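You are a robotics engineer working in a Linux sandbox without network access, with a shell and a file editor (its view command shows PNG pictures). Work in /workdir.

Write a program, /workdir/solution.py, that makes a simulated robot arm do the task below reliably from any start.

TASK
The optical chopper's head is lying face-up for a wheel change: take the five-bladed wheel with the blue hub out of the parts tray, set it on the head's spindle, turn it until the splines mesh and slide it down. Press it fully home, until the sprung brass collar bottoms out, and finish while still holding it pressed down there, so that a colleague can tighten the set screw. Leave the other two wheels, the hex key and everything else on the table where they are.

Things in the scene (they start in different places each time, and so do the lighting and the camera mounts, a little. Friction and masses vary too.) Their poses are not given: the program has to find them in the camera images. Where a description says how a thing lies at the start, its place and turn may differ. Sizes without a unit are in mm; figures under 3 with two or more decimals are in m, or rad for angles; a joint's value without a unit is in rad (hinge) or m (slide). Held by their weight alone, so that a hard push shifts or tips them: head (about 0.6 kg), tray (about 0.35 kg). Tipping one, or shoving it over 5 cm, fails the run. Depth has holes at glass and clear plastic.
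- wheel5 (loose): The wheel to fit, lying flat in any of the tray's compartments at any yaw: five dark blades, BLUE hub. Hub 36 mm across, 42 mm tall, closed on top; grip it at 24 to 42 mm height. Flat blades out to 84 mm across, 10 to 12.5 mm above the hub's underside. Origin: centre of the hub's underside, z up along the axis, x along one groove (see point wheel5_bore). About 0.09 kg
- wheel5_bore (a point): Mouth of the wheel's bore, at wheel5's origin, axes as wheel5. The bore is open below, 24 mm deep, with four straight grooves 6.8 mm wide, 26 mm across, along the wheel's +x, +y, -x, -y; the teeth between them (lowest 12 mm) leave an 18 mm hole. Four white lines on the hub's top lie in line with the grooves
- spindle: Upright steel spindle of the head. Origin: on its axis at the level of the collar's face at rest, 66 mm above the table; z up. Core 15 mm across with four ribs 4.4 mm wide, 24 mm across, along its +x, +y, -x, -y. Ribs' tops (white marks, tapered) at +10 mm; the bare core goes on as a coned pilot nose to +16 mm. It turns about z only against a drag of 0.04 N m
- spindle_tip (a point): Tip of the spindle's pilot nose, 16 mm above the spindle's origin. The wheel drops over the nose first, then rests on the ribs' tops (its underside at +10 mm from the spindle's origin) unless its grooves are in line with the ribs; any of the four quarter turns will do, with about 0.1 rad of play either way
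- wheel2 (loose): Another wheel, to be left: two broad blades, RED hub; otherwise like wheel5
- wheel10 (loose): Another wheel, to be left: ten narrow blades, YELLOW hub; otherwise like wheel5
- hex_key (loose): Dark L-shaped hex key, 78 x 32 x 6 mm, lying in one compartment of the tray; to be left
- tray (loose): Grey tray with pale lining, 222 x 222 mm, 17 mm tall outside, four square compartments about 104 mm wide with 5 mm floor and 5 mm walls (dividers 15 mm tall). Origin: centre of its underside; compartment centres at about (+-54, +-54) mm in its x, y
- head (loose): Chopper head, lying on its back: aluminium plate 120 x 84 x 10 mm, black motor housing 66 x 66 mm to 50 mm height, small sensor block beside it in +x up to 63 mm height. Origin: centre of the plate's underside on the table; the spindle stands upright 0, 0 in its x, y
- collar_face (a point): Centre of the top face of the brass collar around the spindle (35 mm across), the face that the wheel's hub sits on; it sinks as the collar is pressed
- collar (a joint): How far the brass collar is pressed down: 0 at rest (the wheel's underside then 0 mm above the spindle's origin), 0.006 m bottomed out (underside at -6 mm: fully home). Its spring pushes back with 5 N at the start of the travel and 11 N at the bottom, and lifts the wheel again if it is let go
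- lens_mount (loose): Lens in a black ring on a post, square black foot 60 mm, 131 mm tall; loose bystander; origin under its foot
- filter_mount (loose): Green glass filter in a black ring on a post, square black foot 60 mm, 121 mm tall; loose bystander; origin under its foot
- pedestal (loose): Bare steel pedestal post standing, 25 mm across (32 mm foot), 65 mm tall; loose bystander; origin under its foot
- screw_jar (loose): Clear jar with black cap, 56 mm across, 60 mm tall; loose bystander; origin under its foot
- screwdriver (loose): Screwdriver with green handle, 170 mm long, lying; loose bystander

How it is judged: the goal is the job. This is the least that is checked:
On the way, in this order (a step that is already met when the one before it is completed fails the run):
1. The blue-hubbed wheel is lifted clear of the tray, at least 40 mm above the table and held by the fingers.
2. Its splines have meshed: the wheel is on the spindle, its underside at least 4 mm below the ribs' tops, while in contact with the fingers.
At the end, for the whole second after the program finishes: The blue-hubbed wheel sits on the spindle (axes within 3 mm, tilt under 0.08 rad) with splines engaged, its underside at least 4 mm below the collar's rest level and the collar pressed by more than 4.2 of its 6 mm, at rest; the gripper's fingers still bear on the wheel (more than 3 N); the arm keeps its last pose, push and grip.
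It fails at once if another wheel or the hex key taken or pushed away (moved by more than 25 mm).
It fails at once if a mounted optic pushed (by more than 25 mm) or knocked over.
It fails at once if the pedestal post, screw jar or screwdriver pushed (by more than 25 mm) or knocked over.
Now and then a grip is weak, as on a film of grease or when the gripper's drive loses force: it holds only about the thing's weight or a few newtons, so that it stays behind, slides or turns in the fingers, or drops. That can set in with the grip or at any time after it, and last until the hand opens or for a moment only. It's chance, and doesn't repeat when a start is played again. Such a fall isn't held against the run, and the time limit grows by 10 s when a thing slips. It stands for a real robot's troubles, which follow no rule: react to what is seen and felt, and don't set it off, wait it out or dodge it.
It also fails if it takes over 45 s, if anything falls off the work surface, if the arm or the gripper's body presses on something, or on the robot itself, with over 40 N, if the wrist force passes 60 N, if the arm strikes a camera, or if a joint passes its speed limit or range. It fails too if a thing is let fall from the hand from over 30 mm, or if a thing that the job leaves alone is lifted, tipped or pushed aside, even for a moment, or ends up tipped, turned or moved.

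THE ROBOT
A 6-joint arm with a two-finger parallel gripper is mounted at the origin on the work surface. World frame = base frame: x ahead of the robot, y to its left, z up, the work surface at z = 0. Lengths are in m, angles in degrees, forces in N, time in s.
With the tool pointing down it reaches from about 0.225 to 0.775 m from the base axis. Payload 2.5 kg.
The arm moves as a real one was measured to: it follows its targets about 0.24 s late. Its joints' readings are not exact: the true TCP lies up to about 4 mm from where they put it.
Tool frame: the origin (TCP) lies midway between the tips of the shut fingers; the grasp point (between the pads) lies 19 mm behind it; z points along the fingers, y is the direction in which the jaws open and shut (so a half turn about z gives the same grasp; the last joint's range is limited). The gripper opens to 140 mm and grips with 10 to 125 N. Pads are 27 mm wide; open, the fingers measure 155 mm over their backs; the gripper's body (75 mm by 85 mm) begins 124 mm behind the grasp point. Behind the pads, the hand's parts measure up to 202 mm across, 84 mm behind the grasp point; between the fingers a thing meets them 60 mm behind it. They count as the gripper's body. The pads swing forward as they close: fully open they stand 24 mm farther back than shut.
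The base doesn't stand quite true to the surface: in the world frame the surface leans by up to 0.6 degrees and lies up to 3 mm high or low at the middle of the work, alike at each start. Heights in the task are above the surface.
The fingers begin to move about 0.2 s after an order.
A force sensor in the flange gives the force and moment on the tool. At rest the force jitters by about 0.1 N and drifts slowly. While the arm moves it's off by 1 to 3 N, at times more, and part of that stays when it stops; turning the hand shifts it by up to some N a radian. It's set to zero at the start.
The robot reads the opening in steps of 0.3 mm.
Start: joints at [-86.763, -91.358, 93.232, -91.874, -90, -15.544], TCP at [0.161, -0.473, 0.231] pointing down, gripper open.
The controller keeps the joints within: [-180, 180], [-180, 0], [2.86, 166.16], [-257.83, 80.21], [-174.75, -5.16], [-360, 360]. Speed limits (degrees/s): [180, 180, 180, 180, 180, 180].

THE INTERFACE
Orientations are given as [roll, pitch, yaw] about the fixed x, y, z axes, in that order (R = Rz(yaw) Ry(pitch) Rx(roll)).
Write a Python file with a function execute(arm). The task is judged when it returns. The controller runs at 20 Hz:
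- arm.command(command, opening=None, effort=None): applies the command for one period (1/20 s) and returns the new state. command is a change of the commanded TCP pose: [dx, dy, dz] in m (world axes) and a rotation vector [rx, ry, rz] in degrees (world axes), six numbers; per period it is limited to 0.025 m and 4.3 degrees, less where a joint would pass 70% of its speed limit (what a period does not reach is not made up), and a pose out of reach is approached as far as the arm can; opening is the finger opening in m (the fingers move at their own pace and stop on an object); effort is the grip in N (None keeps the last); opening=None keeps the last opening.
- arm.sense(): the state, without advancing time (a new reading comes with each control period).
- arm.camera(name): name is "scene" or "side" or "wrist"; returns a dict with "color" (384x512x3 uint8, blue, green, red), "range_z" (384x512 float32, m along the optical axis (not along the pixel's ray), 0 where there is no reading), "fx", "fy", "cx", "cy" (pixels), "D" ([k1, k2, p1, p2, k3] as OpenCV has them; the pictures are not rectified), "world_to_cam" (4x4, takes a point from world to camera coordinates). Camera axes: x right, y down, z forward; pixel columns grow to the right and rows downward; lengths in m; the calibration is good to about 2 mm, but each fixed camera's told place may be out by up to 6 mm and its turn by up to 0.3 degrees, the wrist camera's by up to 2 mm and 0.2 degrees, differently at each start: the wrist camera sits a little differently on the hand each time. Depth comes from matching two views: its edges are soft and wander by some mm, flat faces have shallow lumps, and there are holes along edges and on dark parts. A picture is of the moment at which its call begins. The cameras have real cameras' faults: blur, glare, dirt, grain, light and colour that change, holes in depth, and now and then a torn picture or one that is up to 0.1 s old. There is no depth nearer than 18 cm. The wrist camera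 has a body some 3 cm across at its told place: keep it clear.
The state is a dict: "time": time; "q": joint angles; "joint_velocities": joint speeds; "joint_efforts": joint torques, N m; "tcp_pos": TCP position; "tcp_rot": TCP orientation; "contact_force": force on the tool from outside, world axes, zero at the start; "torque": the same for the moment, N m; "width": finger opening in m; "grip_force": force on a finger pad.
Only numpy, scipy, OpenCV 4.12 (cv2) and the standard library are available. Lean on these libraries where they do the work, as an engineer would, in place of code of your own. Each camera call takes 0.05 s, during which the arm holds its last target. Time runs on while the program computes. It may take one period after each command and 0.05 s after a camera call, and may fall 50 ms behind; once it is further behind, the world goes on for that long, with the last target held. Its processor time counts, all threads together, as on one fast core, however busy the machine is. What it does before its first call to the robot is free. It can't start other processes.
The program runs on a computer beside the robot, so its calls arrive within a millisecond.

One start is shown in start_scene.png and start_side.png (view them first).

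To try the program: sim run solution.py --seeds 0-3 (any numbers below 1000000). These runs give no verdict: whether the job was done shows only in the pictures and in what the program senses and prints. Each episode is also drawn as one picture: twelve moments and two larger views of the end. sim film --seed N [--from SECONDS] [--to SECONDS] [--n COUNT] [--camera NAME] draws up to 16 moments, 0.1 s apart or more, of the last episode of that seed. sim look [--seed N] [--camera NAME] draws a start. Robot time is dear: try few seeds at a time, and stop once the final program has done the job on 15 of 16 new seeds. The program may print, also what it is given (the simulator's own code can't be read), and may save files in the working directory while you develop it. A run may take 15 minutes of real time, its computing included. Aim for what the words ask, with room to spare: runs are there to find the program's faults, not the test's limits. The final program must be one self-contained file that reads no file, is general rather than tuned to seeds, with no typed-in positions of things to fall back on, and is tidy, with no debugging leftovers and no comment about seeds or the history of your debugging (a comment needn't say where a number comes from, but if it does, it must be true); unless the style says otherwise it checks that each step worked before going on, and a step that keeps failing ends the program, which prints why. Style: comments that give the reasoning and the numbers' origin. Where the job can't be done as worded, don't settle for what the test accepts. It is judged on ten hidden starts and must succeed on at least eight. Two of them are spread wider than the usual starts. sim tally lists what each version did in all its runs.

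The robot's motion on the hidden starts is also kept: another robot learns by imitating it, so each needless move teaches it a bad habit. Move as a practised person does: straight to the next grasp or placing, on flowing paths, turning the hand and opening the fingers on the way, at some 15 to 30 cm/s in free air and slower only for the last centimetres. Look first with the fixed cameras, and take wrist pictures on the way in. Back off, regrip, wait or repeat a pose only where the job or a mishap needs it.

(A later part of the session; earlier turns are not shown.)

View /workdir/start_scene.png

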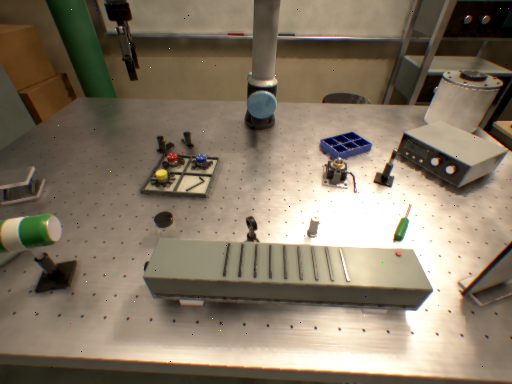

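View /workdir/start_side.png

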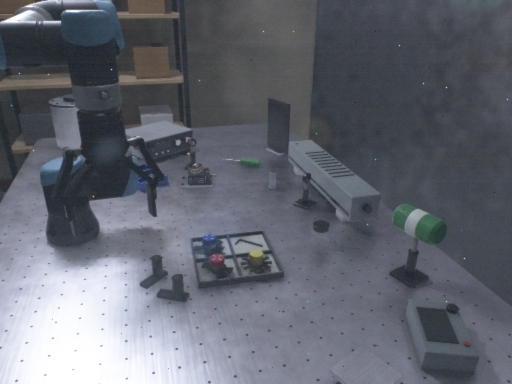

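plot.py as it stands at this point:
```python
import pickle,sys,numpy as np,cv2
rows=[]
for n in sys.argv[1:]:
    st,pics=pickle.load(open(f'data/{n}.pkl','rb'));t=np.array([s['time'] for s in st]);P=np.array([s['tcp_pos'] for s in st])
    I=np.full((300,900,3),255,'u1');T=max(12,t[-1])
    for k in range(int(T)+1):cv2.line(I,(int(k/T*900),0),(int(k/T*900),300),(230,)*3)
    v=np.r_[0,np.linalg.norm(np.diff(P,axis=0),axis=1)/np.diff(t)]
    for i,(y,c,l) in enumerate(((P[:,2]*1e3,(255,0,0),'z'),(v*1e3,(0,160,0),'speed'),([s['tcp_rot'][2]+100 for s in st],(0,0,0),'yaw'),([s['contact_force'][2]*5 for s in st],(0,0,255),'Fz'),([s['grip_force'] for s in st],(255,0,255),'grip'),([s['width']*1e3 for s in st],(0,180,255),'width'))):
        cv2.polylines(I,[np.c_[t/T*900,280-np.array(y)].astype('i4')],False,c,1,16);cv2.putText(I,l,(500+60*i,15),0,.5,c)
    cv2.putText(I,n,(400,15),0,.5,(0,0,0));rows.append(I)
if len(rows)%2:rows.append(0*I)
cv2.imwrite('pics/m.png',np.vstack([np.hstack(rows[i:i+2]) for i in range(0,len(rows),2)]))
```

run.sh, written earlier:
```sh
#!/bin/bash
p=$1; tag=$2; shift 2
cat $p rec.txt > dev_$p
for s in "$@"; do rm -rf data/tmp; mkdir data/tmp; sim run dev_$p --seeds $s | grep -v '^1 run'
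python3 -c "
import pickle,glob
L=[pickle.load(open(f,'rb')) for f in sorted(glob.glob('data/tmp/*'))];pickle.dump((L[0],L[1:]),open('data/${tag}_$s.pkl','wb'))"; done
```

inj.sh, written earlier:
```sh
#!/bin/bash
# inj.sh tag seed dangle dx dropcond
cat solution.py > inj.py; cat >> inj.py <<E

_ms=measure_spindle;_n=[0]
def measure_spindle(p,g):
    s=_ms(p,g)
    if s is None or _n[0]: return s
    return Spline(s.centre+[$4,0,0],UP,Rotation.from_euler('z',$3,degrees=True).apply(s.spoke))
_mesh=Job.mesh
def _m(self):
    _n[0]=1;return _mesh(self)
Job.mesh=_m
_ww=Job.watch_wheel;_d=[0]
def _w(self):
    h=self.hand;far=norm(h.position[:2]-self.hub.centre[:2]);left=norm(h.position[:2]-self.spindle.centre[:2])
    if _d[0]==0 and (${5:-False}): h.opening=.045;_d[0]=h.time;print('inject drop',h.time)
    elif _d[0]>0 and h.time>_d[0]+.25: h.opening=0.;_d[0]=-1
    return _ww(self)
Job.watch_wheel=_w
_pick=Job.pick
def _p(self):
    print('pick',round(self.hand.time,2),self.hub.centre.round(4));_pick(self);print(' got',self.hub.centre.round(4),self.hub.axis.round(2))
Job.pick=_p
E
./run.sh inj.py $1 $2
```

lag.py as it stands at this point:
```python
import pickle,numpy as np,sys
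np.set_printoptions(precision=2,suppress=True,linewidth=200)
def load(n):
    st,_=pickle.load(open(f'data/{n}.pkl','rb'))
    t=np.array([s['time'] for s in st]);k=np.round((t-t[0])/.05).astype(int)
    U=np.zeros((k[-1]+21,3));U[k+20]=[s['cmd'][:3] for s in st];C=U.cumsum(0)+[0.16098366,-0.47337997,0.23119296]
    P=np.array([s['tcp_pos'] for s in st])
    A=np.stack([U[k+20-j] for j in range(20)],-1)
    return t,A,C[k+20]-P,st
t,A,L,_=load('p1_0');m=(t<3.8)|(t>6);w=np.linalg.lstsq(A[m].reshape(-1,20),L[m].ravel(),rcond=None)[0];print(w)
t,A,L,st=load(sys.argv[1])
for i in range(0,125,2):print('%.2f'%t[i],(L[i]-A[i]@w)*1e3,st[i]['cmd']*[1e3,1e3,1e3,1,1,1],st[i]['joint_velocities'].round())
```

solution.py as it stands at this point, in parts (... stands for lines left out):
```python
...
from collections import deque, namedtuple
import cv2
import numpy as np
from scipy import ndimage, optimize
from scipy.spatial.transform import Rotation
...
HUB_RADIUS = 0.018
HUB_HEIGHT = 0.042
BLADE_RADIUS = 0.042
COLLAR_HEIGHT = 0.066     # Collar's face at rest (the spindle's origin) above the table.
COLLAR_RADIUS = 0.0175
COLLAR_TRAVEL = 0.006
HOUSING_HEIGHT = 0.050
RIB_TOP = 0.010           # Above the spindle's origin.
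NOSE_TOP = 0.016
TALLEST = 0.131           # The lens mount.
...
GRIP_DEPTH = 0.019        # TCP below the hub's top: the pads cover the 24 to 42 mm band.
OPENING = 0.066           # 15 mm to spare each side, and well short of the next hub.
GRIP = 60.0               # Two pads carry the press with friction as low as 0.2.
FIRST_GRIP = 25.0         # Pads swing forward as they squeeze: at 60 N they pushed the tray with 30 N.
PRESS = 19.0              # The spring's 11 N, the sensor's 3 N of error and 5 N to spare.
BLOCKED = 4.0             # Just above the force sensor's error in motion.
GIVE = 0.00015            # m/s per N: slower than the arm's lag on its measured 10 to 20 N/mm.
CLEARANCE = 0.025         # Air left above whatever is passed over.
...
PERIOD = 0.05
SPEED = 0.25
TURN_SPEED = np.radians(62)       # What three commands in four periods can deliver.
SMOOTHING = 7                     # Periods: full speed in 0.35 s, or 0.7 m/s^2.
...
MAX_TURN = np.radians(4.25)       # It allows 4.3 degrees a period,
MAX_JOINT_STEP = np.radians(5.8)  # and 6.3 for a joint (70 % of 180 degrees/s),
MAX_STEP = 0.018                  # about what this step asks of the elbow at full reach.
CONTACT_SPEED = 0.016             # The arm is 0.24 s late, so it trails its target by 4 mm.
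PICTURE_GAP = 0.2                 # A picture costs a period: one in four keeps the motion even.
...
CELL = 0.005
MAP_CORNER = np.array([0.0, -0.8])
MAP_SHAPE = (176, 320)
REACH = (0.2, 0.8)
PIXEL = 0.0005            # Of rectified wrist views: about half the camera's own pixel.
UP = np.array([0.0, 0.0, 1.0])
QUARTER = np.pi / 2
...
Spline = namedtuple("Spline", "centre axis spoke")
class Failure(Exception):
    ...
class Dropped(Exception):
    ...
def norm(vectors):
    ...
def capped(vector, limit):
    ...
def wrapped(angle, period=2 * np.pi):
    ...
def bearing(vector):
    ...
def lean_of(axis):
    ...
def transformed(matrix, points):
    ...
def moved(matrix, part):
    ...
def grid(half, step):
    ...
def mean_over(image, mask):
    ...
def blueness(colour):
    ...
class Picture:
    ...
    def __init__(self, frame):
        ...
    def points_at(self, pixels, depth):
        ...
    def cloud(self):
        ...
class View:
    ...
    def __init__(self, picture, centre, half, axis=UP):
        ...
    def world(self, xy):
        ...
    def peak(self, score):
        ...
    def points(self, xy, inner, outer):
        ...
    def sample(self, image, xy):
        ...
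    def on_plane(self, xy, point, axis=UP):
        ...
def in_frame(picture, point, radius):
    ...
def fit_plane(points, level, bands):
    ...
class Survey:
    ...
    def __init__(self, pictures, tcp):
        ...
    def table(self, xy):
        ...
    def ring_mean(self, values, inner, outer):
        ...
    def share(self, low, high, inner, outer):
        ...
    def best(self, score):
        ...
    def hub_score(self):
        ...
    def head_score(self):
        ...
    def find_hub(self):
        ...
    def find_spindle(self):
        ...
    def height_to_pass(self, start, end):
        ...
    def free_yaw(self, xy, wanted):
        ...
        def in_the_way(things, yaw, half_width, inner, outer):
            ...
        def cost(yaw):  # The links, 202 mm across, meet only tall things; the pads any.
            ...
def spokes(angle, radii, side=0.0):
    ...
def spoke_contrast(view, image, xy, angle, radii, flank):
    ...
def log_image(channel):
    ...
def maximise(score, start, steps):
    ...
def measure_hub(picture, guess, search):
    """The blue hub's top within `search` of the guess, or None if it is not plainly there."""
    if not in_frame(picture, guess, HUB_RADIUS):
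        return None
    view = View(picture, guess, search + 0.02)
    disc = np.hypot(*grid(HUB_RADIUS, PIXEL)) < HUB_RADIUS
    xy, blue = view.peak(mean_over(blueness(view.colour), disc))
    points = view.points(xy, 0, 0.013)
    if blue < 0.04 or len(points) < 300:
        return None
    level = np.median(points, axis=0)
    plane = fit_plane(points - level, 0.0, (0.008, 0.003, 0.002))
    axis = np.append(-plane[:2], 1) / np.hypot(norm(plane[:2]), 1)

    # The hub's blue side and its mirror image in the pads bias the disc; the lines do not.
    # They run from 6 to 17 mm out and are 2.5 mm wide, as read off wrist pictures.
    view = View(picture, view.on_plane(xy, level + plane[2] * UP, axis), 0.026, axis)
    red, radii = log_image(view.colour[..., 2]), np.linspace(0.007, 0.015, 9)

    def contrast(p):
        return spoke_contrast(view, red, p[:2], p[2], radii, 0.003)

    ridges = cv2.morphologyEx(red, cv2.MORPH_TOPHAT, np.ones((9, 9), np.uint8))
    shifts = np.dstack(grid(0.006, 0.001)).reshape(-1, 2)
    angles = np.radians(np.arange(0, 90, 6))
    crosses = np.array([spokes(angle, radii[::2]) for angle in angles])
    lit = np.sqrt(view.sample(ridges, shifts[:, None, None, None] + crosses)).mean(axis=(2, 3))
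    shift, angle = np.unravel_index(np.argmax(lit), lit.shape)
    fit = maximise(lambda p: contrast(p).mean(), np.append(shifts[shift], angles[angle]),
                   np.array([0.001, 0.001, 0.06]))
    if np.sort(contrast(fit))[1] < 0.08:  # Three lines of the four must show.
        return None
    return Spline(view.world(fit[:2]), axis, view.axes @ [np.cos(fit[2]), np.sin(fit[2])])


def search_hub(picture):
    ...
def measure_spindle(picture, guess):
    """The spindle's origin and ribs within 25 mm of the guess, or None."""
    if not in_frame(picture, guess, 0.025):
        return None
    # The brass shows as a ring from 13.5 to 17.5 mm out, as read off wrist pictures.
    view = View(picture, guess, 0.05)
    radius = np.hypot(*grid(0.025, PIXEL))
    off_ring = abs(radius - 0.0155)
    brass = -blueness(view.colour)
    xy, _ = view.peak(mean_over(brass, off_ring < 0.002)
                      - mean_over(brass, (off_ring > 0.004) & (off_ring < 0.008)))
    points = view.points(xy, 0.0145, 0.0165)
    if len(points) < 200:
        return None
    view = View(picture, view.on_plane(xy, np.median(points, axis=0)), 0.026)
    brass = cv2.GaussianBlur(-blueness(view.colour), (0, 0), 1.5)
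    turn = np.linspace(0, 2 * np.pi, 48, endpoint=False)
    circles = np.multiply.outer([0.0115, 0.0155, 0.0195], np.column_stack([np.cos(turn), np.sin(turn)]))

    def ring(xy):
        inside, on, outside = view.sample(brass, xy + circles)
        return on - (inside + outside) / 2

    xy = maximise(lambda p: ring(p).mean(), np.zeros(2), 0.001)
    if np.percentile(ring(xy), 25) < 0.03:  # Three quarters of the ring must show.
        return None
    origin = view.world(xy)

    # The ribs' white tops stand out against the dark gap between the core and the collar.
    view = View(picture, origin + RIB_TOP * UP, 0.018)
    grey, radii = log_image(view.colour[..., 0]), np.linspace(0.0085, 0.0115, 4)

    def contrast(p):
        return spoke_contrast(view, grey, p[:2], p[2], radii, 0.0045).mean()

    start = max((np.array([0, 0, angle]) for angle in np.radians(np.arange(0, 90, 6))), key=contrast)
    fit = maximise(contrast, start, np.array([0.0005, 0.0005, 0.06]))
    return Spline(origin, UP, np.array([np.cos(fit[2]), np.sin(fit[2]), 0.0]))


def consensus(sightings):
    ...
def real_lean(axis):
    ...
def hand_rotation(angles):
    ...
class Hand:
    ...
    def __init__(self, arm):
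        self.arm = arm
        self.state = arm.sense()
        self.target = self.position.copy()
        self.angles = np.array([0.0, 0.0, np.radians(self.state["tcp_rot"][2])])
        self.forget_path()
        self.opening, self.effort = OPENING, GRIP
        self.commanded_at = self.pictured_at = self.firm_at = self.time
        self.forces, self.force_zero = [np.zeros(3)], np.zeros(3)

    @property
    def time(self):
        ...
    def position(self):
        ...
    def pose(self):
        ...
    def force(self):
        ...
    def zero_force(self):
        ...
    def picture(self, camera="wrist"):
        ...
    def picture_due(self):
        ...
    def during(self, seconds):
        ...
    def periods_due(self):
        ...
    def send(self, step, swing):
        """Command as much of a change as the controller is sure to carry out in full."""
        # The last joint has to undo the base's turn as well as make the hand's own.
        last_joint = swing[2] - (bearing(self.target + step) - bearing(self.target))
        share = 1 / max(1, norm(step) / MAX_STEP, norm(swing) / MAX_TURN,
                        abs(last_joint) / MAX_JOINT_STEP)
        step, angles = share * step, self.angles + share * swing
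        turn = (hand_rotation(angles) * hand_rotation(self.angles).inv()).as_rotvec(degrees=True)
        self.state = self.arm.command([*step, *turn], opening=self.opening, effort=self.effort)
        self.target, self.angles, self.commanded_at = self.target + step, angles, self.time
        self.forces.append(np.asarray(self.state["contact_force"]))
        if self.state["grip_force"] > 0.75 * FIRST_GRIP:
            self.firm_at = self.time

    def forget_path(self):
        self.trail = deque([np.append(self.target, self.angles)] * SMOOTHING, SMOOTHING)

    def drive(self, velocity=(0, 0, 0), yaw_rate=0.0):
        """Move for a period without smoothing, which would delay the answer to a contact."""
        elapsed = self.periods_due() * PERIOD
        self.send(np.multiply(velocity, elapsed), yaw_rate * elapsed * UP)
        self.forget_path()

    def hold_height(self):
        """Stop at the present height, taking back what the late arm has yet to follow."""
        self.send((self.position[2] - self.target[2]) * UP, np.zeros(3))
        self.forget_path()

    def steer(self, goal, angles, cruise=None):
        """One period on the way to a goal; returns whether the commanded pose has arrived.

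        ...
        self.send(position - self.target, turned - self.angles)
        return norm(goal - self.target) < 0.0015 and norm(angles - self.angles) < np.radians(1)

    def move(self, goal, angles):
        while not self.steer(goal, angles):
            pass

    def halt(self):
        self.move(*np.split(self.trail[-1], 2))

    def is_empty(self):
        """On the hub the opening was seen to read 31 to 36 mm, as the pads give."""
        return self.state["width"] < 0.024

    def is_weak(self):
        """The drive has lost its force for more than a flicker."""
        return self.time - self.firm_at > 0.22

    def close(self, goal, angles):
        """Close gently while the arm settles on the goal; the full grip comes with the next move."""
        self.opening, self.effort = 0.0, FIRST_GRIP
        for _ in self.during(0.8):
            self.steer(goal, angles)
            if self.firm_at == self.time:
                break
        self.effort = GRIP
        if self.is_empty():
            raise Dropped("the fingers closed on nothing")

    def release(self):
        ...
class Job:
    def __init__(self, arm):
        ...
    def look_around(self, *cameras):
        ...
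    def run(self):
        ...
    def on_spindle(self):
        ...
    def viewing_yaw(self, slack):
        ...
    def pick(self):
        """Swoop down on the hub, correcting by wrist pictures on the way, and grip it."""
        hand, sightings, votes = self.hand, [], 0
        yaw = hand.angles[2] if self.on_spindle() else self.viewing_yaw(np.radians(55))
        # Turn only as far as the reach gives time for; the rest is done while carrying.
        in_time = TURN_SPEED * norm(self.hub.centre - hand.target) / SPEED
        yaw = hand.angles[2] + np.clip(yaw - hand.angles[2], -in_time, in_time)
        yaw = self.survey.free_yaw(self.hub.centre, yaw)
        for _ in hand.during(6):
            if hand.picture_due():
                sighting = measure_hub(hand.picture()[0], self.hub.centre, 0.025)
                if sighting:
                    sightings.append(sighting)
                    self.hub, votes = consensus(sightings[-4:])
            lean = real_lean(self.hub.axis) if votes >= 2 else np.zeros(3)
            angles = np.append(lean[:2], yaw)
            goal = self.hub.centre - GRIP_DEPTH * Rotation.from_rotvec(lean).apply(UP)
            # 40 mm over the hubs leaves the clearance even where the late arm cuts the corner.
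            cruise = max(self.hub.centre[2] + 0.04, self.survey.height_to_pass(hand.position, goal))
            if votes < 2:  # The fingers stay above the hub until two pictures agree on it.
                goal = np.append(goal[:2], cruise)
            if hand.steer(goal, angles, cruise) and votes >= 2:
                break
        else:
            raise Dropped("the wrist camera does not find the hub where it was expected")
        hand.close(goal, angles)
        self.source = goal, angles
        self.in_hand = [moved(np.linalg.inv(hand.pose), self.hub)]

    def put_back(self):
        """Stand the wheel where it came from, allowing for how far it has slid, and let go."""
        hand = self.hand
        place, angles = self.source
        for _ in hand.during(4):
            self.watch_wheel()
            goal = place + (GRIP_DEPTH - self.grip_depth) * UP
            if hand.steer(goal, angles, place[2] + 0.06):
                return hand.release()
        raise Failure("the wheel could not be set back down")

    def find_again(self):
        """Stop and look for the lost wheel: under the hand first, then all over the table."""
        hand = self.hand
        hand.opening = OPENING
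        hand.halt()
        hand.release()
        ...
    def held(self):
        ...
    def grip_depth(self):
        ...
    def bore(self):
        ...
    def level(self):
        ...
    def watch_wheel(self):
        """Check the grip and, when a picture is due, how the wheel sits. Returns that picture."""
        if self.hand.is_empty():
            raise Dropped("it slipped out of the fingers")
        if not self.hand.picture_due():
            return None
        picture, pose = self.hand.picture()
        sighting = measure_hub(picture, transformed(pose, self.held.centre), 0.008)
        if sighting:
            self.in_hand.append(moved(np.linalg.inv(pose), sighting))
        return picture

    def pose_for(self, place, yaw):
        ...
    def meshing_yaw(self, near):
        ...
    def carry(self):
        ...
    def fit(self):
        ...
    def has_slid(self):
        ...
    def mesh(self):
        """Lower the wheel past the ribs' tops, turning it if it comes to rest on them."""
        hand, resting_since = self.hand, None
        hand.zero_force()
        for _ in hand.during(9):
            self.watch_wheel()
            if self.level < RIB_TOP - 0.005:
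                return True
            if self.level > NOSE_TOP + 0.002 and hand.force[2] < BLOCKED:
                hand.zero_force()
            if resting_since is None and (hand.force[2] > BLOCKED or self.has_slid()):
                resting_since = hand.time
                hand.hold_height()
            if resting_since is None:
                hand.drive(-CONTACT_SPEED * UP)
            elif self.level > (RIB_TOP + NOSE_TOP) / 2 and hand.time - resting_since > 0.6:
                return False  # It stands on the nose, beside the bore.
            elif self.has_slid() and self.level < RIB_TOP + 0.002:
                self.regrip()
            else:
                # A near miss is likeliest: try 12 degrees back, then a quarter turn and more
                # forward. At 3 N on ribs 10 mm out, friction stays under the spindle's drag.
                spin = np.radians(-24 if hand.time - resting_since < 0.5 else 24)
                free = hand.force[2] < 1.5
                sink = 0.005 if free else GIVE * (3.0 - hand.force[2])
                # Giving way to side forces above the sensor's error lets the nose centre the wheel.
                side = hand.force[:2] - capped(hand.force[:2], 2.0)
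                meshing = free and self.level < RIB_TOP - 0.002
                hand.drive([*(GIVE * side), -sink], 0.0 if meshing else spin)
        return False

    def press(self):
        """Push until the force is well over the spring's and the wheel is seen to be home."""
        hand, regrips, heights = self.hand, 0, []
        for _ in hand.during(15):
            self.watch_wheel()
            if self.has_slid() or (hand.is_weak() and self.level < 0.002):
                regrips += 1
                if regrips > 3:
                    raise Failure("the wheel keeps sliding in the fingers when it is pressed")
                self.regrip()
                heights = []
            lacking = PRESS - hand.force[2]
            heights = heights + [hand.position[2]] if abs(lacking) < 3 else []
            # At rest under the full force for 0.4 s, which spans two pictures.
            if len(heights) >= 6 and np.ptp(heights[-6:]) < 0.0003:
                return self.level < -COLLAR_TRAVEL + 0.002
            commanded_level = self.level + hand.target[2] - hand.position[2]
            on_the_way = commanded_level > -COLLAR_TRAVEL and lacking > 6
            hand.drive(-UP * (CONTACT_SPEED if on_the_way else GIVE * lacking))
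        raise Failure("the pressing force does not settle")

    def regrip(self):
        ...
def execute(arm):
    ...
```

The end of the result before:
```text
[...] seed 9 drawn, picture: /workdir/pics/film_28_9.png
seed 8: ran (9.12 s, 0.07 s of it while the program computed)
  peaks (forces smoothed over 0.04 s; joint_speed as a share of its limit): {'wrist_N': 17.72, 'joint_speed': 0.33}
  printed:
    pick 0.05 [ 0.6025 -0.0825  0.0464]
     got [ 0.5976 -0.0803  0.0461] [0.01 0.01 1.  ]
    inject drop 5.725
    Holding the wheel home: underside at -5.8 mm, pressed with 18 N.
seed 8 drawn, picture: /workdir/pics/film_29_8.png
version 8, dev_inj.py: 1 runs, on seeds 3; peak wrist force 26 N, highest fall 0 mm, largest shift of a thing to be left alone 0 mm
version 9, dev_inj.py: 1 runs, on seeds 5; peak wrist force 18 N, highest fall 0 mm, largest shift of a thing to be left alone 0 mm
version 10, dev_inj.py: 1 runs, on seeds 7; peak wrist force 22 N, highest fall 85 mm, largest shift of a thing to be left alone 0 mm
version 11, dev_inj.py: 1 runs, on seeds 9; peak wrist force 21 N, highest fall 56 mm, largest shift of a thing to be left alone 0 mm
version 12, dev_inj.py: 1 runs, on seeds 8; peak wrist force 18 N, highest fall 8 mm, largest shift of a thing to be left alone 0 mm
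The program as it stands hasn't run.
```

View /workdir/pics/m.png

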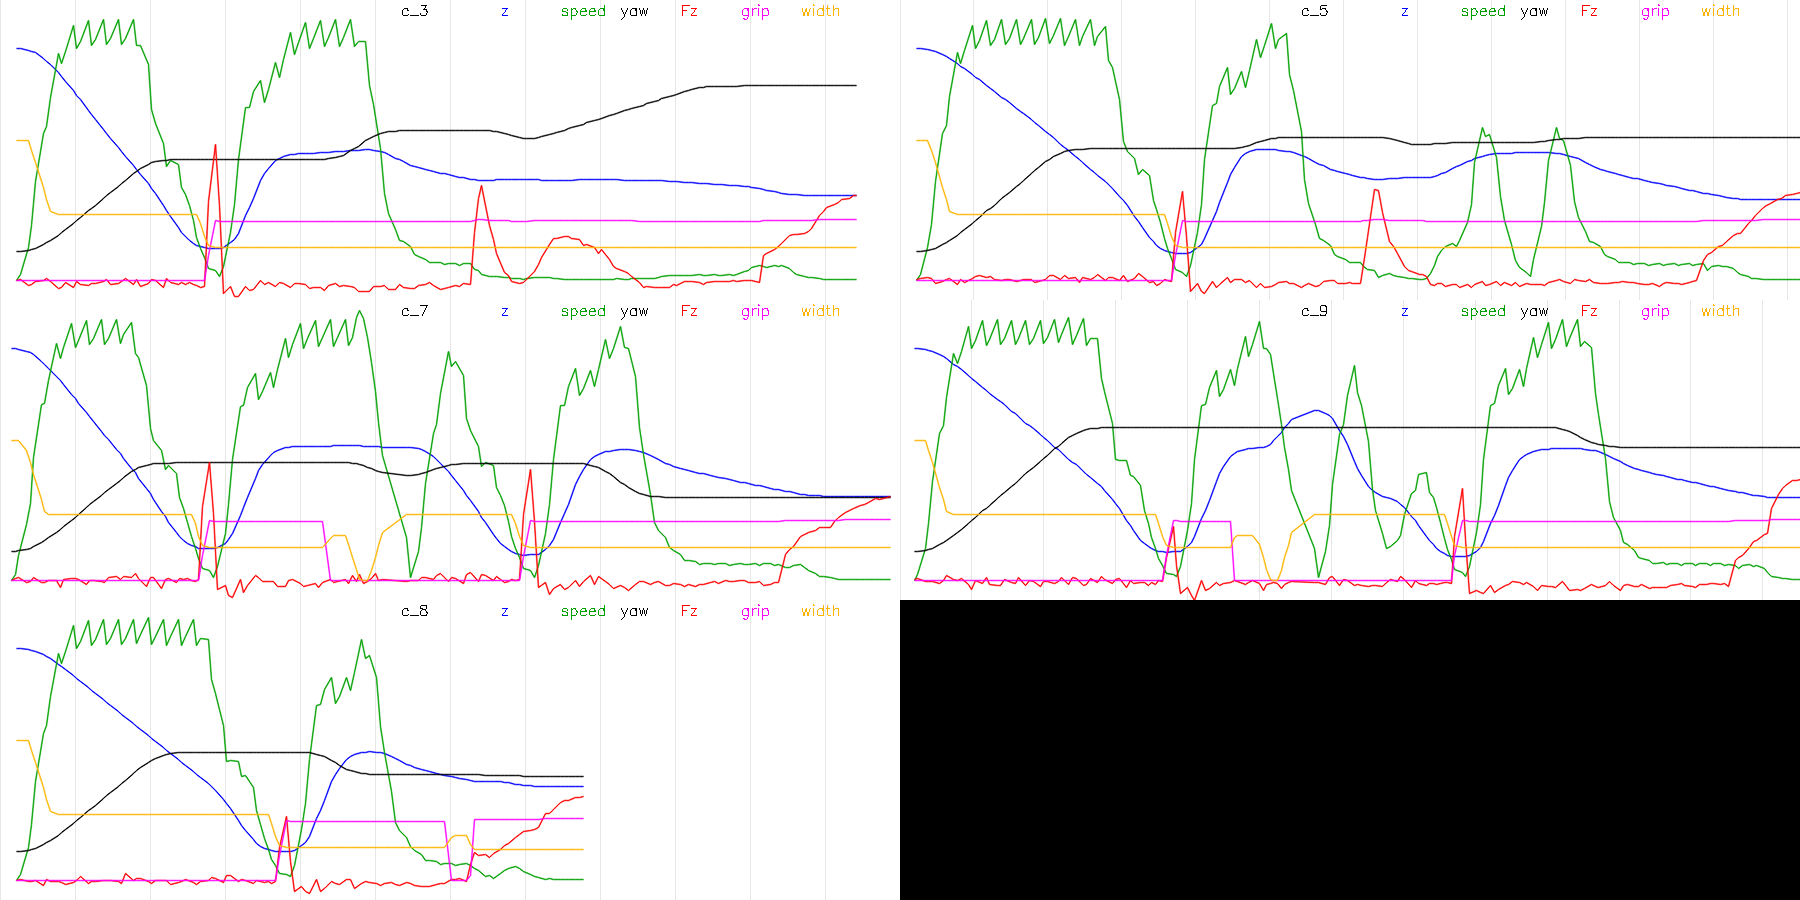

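```bash
cd /workdir; python3 - <<'E'
s=open('solution.py').read()
def R(a,b):
    global s
    assert s.count(a)==1,a
    s=s.replace(a,b)
R("        self.effort = GRIP\n        if self.is_empty():","        if self.is_empty():")
R('''            self.firm_at = self.time

''','''            self.firm_at = self.time
        if self.state["grip_force"] > 1:  # The full grip builds up over the arm's lag.
            self.effort = min(GRIP, self.effort + 5)

''')
R('"""Close gently while the arm settles on the goal; the full grip comes with the next move."""','"""Close the fingers, gently at first, while the arm settles on the goal."""')
R('''    def hold_height(self):
        """Stop at the present height, taking back what the late arm has yet to follow."""
        self.send((self.position[2] - self.target[2]) * UP, np.zeros(3))''','''    def hold_height(self, preload=0.0):
        """Stop at the present height, taking back what the late arm has yet to follow."""
        self.send((self.position[2] - preload - self.target[2]) * UP, np.zeros(3))''')
R('''    def halt(self):
''','''    def halt(self):
        """Glide to a stop, but end a descent at once."""
        if self.trail[-1][2] < self.position[2] - 0.002:
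            self.hold_height()
''')
R('''for more than a flicker."""
        return self.time - self.firm_at > 0.22''','''for longer than the 0.2 s that a passing lapse took."""
        return self.time - self.firm_at > 0.35''')
R('''        for _ in hand.during(4):
            self.watch_wheel()
            goal = place + (GRIP_DEPTH - self.grip_depth) * UP
            if hand.steer(goal, angles, place[2] + 0.06):
                return hand.release()
''','''        for _ in hand.during(4):
            self.watch_wheel()
            above = place + (GRIP_DEPTH - self.grip_depth + 0.012) * UP
            if hand.steer(above, angles, above[2] + 0.04):
                break
        hand.zero_force()
        for _ in hand.during(2):  # The last 12 mm by feel; a weak grip slides and feels nothing.
            self.watch_wheel()
            if hand.force[2] > BLOCKED or hand.position[2] < place[2] + 0.001:
                hand.hold_height()
                return hand.release()
            hand.drive(-CONTACT_SPEED * UP)
''')
R('''        if sighting:
            self.in_hand.append(''','''        if sighting and sighting.centre[2] > pose[2, 3]:  # Below the fingertips it is falling.
            self.in_hand.append(''')
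R('''                free = hand.force[2] < 1.5
                sink = 0.005 if free else GIVE * (3.0 - hand.force[2])
''','''                sink = 0.003 if free else GIVE * (3.0 - hand.force[2])
''')
R('''                meshing = free and self.level < RIB_TOP - 0.002
                hand.drive([*(GIVE * side), -sink], 0.0 if meshing else spin)''','''                hand.drive([*(GIVE * side), -sink], spin)''')
R('''            if resting_since is None:
                hand.drive(-CONTACT_SPEED * UP)
''','''            free = hand.force[2] < 1.5
            if resting_since is None:
                hand.drive(-CONTACT_SPEED * UP)
            elif free and self.level < RIB_TOP - 0.002:  # The ribs' tapers have entered.
                hand.drive(-CONTACT_SPEED / 3 * UP)
''')
R('''            commanded_level = self.level + hand.target[2] - hand.position[2]
            on_the_way = commanded_level > -COLLAR_TRAVEL and lacking > 6
''','''            lead = hand.position[2] - hand.target[2]
            if lacking < 6 and not stopped:  # More than the spring can give: a hard stop.
                stopped = True
                hand.hold_height(min(lead, 0.0015))  # The lead that gives about the full press.
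            # Go briskly to where home should be, then let the force have the last word.
            on_the_way = self.level - lead > -COLLAR_TRAVEL and not stopped
''')
R("hand, regrips, heights = self.hand, 0, []","hand, regrips, heights, stopped = self.hand, 0, [], False")
R("                heights = []\n","                heights, stopped = [], False\n")
open('solution.py','w').write(s)
E
./inj.sh d 3 0 0 "h.target[2]>0.07"; ./inj.sh d 0 0 0 "h.target[2]>0.10"; ./inj.sh d 2 0 0 "True"
cat solution.py > inj2.py; cat >> inj2.py <<'E'

_s=Hand.send;_k=[0]
def _send(self,a,b):
    if _k[0]==0 and self.opening==0 and self.effort>40:_k[0]=1
    if _k[0]==1:
        self.effort=10
        if self.opening>0:_k[0]=2
    _s(self,a,b)
Hand.send=_send
E
./run.sh inj2.py d 6;  python3 plot.py d_{3,0,2,6}; sim tally | tail -5
```

View /workdir/pics/m.png

```text
seed 3: ran (12.91 s, 0.11 s of it while the program computed)
  peaks (forces smoothed over 0.04 s; joint_speed as a share of its limit): {'wrist_N': 22.03, 'joint_speed': 0.48}
  printed:
    pick 0.05 [ 0.4125 -0.2175  0.0479]
     got [ 0.4105 -0.2171  0.049 ] [ 0.01 -0.    1.  ]
    inject drop 3.1583
    Looking for the wheel again: it slipped out of the fingers.
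    pick 4.21 [ 0.421  -0.2103  0.0514]
     got [ 0.4103 -0.2127  0.0491] [0.01 0.01 1.  ]
    Holding the wheel home: underside at -6.1 mm, pressed with 21 N.
seed 3 drawn, picture: /workdir/pics/film_30_3.png
seed 0: ran (14.65 s, 0.1 s of it while the program computed)
  peaks (forces smoothed over 0.04 s; joint_speed as a share of its limit): {'wrist_N': 17.31, 'joint_speed': 0.23}
  printed:
    pick 0.05 [ 0.4425 -0.3625  0.0536]
     got [ 0.4402 -0.3648  0.0488] [ 0.01 -0.    1.  ]
    inject drop 3.1
    Looking for the wheel again: it slipped out of the fingers.
    pick 4.15 [ 0.4335 -0.3544  0.049 ]
     got [ 0.434  -0.354   0.0489] [ 0.01 -0.    1.  ]
    Holding the wheel home: underside at -6.2 mm, pressed with 18 N.
seed 0 drawn, picture: /workdir/pics/film_31_0.png
seed 2: ran (12.6 s)
  peaks (forces smoothed over 0.04 s; joint_speed as a share of its limit): {'wrist_N': 17.31, 'joint_speed': 0.25}
  printed:
    pick 0.05 [ 0.5425 -0.2225  0.0482]
     got [ 0.5376 -0.2277  0.0464] [0.01 0.01 1.  ]
    inject drop 3.1
    The grip is poor: setting the wheel back to grip it anew.
    Looking for the wheel again: it slipped out of the fingers.
    pick 4.1 [ 0.5379 -0.2278  0.048 ]
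     got [ 0.5376 -0.2281  0.0464] [0.01 0.01 1.  ]
    Holding the wheel home: underside at -5.7 mm, pressed with 17 N.
seed 2 drawn, picture: /workdir/pics/film_32_2.png
seed 6: ran (11.18 s, 0.13 s of it while the program computed)
  peaks (forces smoothed over 0.04 s; joint_speed as a share of its limit): {'wrist_N': 18.27, 'joint_speed': 0.23}
  printed:
    Holding the wheel home: underside at -5.8 mm, pressed with 18 N.
seed 6 drawn, picture: /workdir/pics/film_33_6.png
version 13, dev_inj.py: 1 runs, on seeds 3; peak wrist force 22 N, highest fall 36 mm, largest shift of a thing to be left alone 0 mm
version 14, dev_inj.py: 1 runs, on seeds 0; peak wrist force 17 N, highest fall 46 mm, largest shift of a thing to be left alone 0 mm
version 15, dev_inj.py: 1 runs, on seeds 2; peak wrist force 17 N, highest fall 1 mm, largest shift of a thing to be left alone 0 mm
version 16, dev_inj2.py: 1 runs, on seeds 6; peak wrist force 18 N, highest fall 0 mm, largest shift of a thing to be left alone 0 mm
The program as it stands hasn't run.
```

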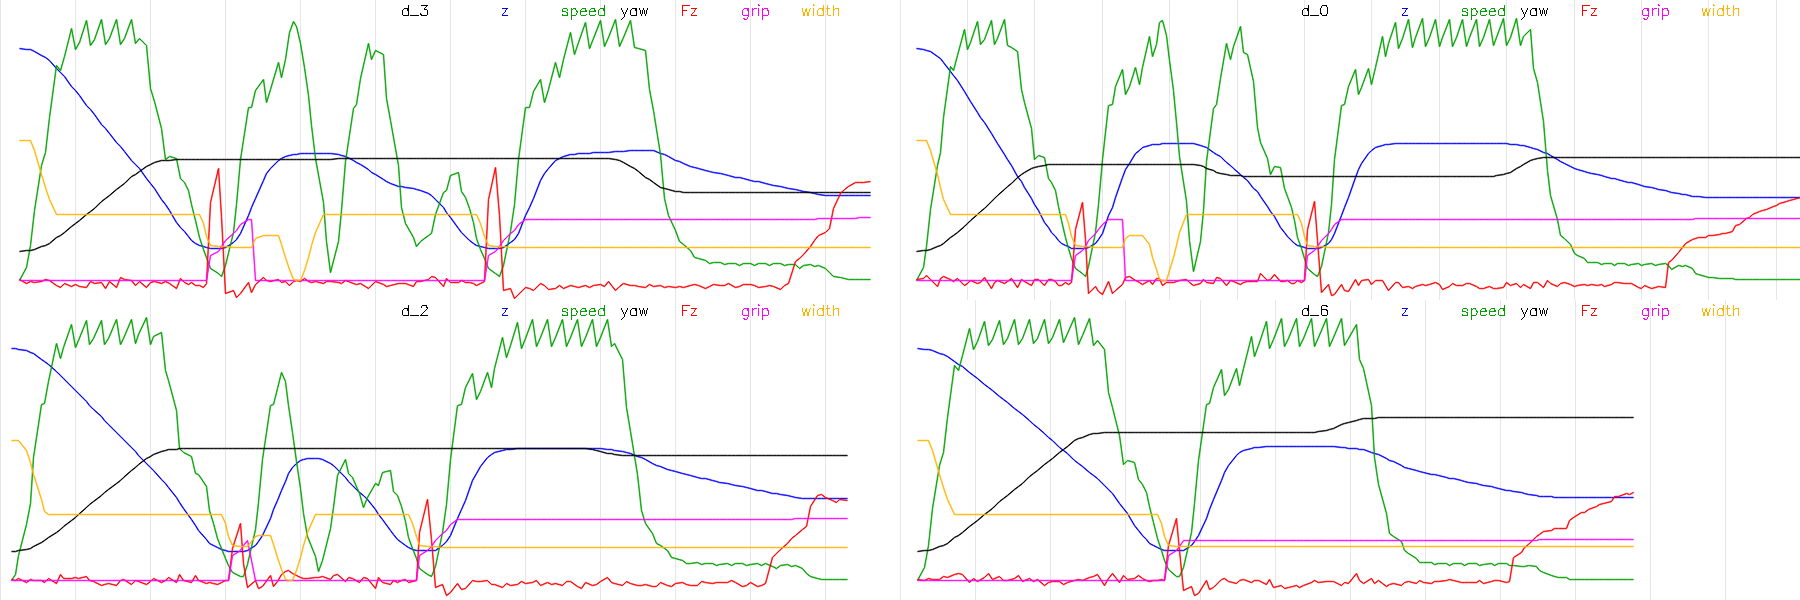

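```bash
cd /workdir; mk(){ cat solution.py > inj2.py; cat >> inj2.py <<E

_w=Hand.is_weak;_k=[0]
Hand.is_weak=lambda s:_w(s) or (_k[0]==0 and s.position[2]>.06)
_pb=Job.put_back
def _p(self):
    _k[0]=1;self.source=(self.source[0]+$1,self.source[1]);_pb(self)
    if $2:
        self.hand.move(self.hand.target+.08*UP,self.hand.angles);raise Dropped('test')
Job.put_back=_p
_pick=Job.pick
def _q(self):
    print('pick',round(self.hand.time,2),self.hub.centre.round(4));_pick(self);print(' got',self.hub.centre.round(4),self.hub.axis.round(2))
Job.pick=_q
E
}; mk 0 False; ./run.sh inj2.py e 6; mk "[-.04,0,.012]" True; ./run.sh inj2.py e 1;  mk "[-.078,0,.012]" True; ./run.sh inj2.py e 2; python3 plot.py e_{6,1,2}; sim tally | tail -4
```

View /workdir/pics/m.png

```text
seed 6: ran (15.36 s, 0.16 s of it while the program computed)
  peaks (forces smoothed over 0.04 s; joint_speed as a share of its limit): {'wrist_N': 18.77, 'joint_speed': 0.23}
  printed:
    pick 0.05 [ 0.6525 -0.1875  0.0517]
     got [ 0.651  -0.1898  0.0466] [ 0.01 -0.    1.  ]
    The grip is poor: setting the wheel back to grip it anew.
    pick 6.44 [ 0.651  -0.1898  0.0466]
     got [ 0.6523 -0.1902  0.0469] [0.02 0.01 1.  ]
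    Holding the wheel home: underside at -5.8 mm, pressed with 18 N.
seed 6 drawn, picture: /workdir/pics/film_34_6.png
seed 1: stopped at 10.30 s: the force at the wrist passed 60 N (10.3 s)
  peaks (forces smoothed over 0.04 s; joint_speed as a share of its limit): {'wrist_N': 64.04, 'joint_speed': 0.53}
  printed:
    pick 0.05 [ 0.5675 -0.1375  0.0452]
     got [ 0.5673 -0.1395  0.0461] [0.01 0.   1.  ]
    The grip is poor: setting the wheel back to grip it anew.
    Looking for the wheel again: test.
    pick 7.45 [0.431  0.1908 0.0179]
seed 1 drawn, picture: /workdir/pics/film_35_1.png
seed 2: ran (15.72 s, 0.07 s of it while the program computed)
  peaks (forces smoothed over 0.04 s; joint_speed as a share of its limit): {'wrist_N': 18.47, 'joint_speed': 0.26}
  printed:
    pick 0.05 [ 0.5425 -0.2225  0.0482]
     got [ 0.5376 -0.2278  0.0464] [0.   0.01 1.  ]
    The grip is poor: setting the wheel back to grip it anew.
    Looking for the wheel again: test.
    pick 6.88 [ 0.4463 -0.2311  0.0445]
     got [ 0.4464 -0.2311  0.0443] [-0.14 -0.02  0.99]
    Holding the wheel home: underside at -5.5 mm, pressed with 18 N.
seed 2 drawn, picture: /workdir/pics/film_36_2.png
version 17, dev_inj2.py: 1 runs, on seeds 6; peak wrist force 19 N, highest fall 0 mm, largest shift of a thing to be left alone 0 mm
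version 18, dev_inj2.py: 1 runs, on seeds 1; peak wrist force 64 N, highest fall 0 mm, largest shift of a thing to be left alone 0 mm
version 19, dev_inj2.py: 1 runs, on seeds 2; peak wrist force 18 N, highest fall 4 mm, largest shift of a thing to be left alone 0 mm
The program as it stands hasn't run.
```

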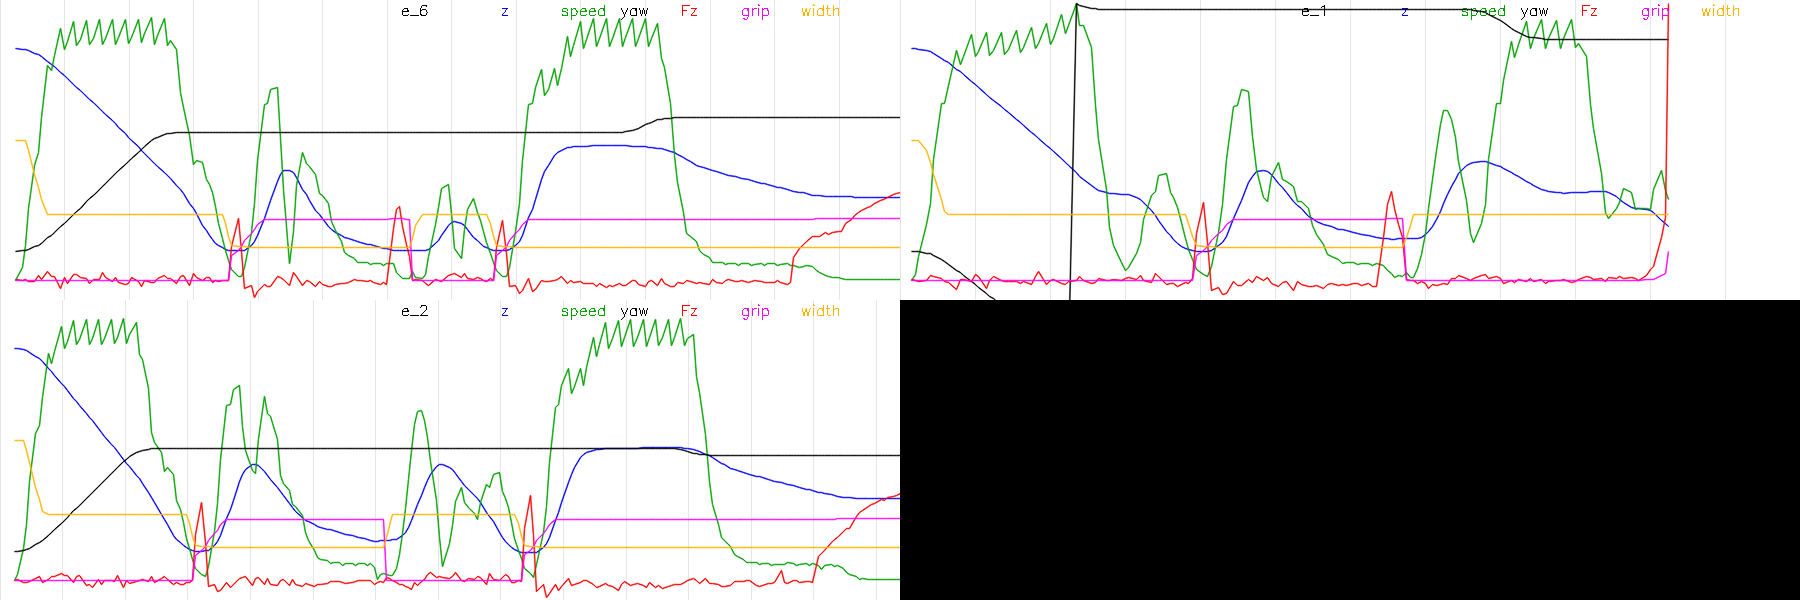

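```bash
cd /workdir; cat > marg.py <<'E'
import pickle,glob,numpy as np,sys
src=open('solution.py').read().replace("    if np.sort(contrast(fit))[1] <","    LOG.append((blue,np.sort(contrast(fit))[1],contrast(fit).mean(),np.median(abs((points-level)@np.r_[-plane[:2],1]-plane[2]))*1e3,axis[2]))\n    if np.sort(contrast(fit))[1] <")
src=src.replace("    if np.percentile(ring(xy), 25) <","    L2.append(np.percentile(ring(xy),25))\n    if np.percentile(ring(xy), 25) <")
LOG=[];L2=[];exec(src)
np.set_printoptions(precision=2,suppress=True,linewidth=200)
for n in sys.argv[1:]:
    st,pics=pickle.load(open(f'data/{n}.pkl','rb'))
    S=Survey([Picture(p) for p in pics[:2]],pics[0]['state']['tcp_pos']);W=S.find_hub();H=S.find_spindle();LOG.clear();L2.clear();miss=0;sp=[]
    for p in pics[2:]:
        x=p['state'];P=Picture(p)
        if x['width']<.037:
            miss+=measure_hub(P,x['tcp_pos']+.019*UP,.008) is None
            d=norm(x['tcp_pos'][:2]-H[:2])
            if .05<d<.3:
                r=measure_spindle(P,H);sp.append('-' if r is None else '%.0f'%(np.degrees(bearing(r.spoke))%90))
        elif x['time']<4: measure_hub(P,W,.025)
    print(n,'coarse %.2f %.2f'%(S.best(S.hub_score())[1],S.best(S.head_score())[1]),'hub p5',np.percentile(LOG,5,axis=0),'p95',np.percentile(LOG,95,axis=0)[3:4],'miss',miss,'ring',np.array(L2),*sp)
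if 'b_1' in sys.argv:
  st,pics=pickle.load(open('data/e_1.pkl','rb'));I=[]
  for p in pics:
    if p['name']=='wrist' and p['state']['time']>7.3:
        LOG.clear();r=search_hub(Picture(p));r2=measure_hub(Picture(p),np.array([.431,.19,.018]),.025);print(p['state']['time'],r and r.centre,r2 and r2.centre,np.array(LOG).ravel());I.append(p['color'])
  cv2.imwrite('pics/m.png',np.hstack([I[0],I[6],I[-2]]))
E
OMP_NUM_THREADS=1 python3 marg.py b_{0,1,2,3,4,5,6,8}
```

View /workdir/pics/m.png

```text
b_0 coarse 0.18 0.71 hub p5 [0.3  0.62 0.69 0.42 1.  ] p95 [0.76] miss 0 ring [0.15 0.13 0.14 0.17] - 60 60 60 60
b_1 coarse 0.19 0.68 hub p5 [0.28 0.16 0.2  0.41 0.98] p95 [1.31] miss 0 ring [0.12 0.1  0.09 0.11 0.14] 86 87 87 87 87
b_2 coarse 0.11 0.63 hub p5 [0.23 0.37 0.41 0.42 1.  ] p95 [0.71] miss 0 ring [0.12 0.15 0.18 0.24 0.25] 57 56 56 57 57
b_3 coarse 0.13 0.62 hub p5 [0.24 0.35 0.36 0.41 1.  ] p95 [0.85] miss 0 ring [0.15 0.2  0.23 0.26 0.27] 62 63 63 64 64
b_4 coarse 0.06 0.75 hub p5 [0.24 0.49 0.67 0.42 1.  ] p95 [0.6] miss 0 ring [0.19 0.24 0.29 0.28 0.24] - - - - 67 69 64 69 65
b_5 coarse 0.17 0.73 hub p5 [0.34 0.69 0.88 0.41 1.  ] p95 [0.72] miss 0 ring [0.14 0.19 0.22 0.24 0.27] - - - 35 36 34 34 34
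b_6 coarse 0.13 0.73 hub p5 [0.29 0.66 0.72 0.41 1.  ] p95 [0.57] miss 0 ring [0.13 0.21 0.16 0.1 ] - 44 43 42 44
b_8 coarse 0.19 0.75 hub p5 [0.28 0.68 0.74 0.41 1.  ] p95 [0.74] miss 0 ring [0.22 0.22 0.26 0.28] - - 71 71 71 71
7.45 [0.43 0.19 0.02] [0.4  0.18 0.03] [0.1  0.13 0.36 5.99 0.92 0.1  0.08 0.08 5.29 0.83]
7.65 [ 0.55 -0.14  0.05] None [0.1  0.04 0.35 5.08 0.75 0.41 0.94 0.94 0.51 1.   0.1  0.05 0.35 4.66 0.65]
7.85 [ 0.55 -0.14  0.05] None [0.08 0.04 0.18 1.5  0.98 0.4  0.84 0.85 0.6  1.   0.09 0.06 0.07 5.52 0.55]
8.05 None None [0.08 0.06 0.13 3.17 0.99 0.08 0.01 0.14 7.43 0.92]
8.25 None None [0.09 0.02 0.22 3.4  1.  ]
8.45 [ 0.55 -0.12  0.05] None [0.16 0.11 0.15 2.76 0.22 0.08 0.03 0.2  3.32 0.99]
8.65 None None [0.07 0.08 0.14 4.72 1.  ]
8.85 None None [0.11 0.07 0.3  2.81 0.99 0.06 0.04 0.11 1.03 1.  ]
9.05 None [0.42 0.19 0.05] [0.09 0.06 0.13 7.47 0.96 0.06 0.11 0.24 1.15 1.  ]
9.25 None [0.43 0.22 0.05] [0.09 0.04 0.15 9.13 0.86 0.05 0.18 0.21 2.73 1.  ]
9.45 None [0.43 0.22 0.05] [ 0.08  0.01  0.11 13.97  0.68  0.06  0.28  0.3   3.5   0.99]
9.65 None [0.46 0.21 0.01] [ 0.11  0.03  0.1  11.78  0.52  0.05  0.14  0.14  8.09  0.99]
9.85 None [0.46 0.21 0.01] [0.09 0.02 0.16 5.85 0.84 0.05 0.1  0.14 2.93 0.89]
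10.05 None None [ 0.09  0.07  0.14 16.81  0.77  0.05  0.    0.12  0.72  1.  ]
```

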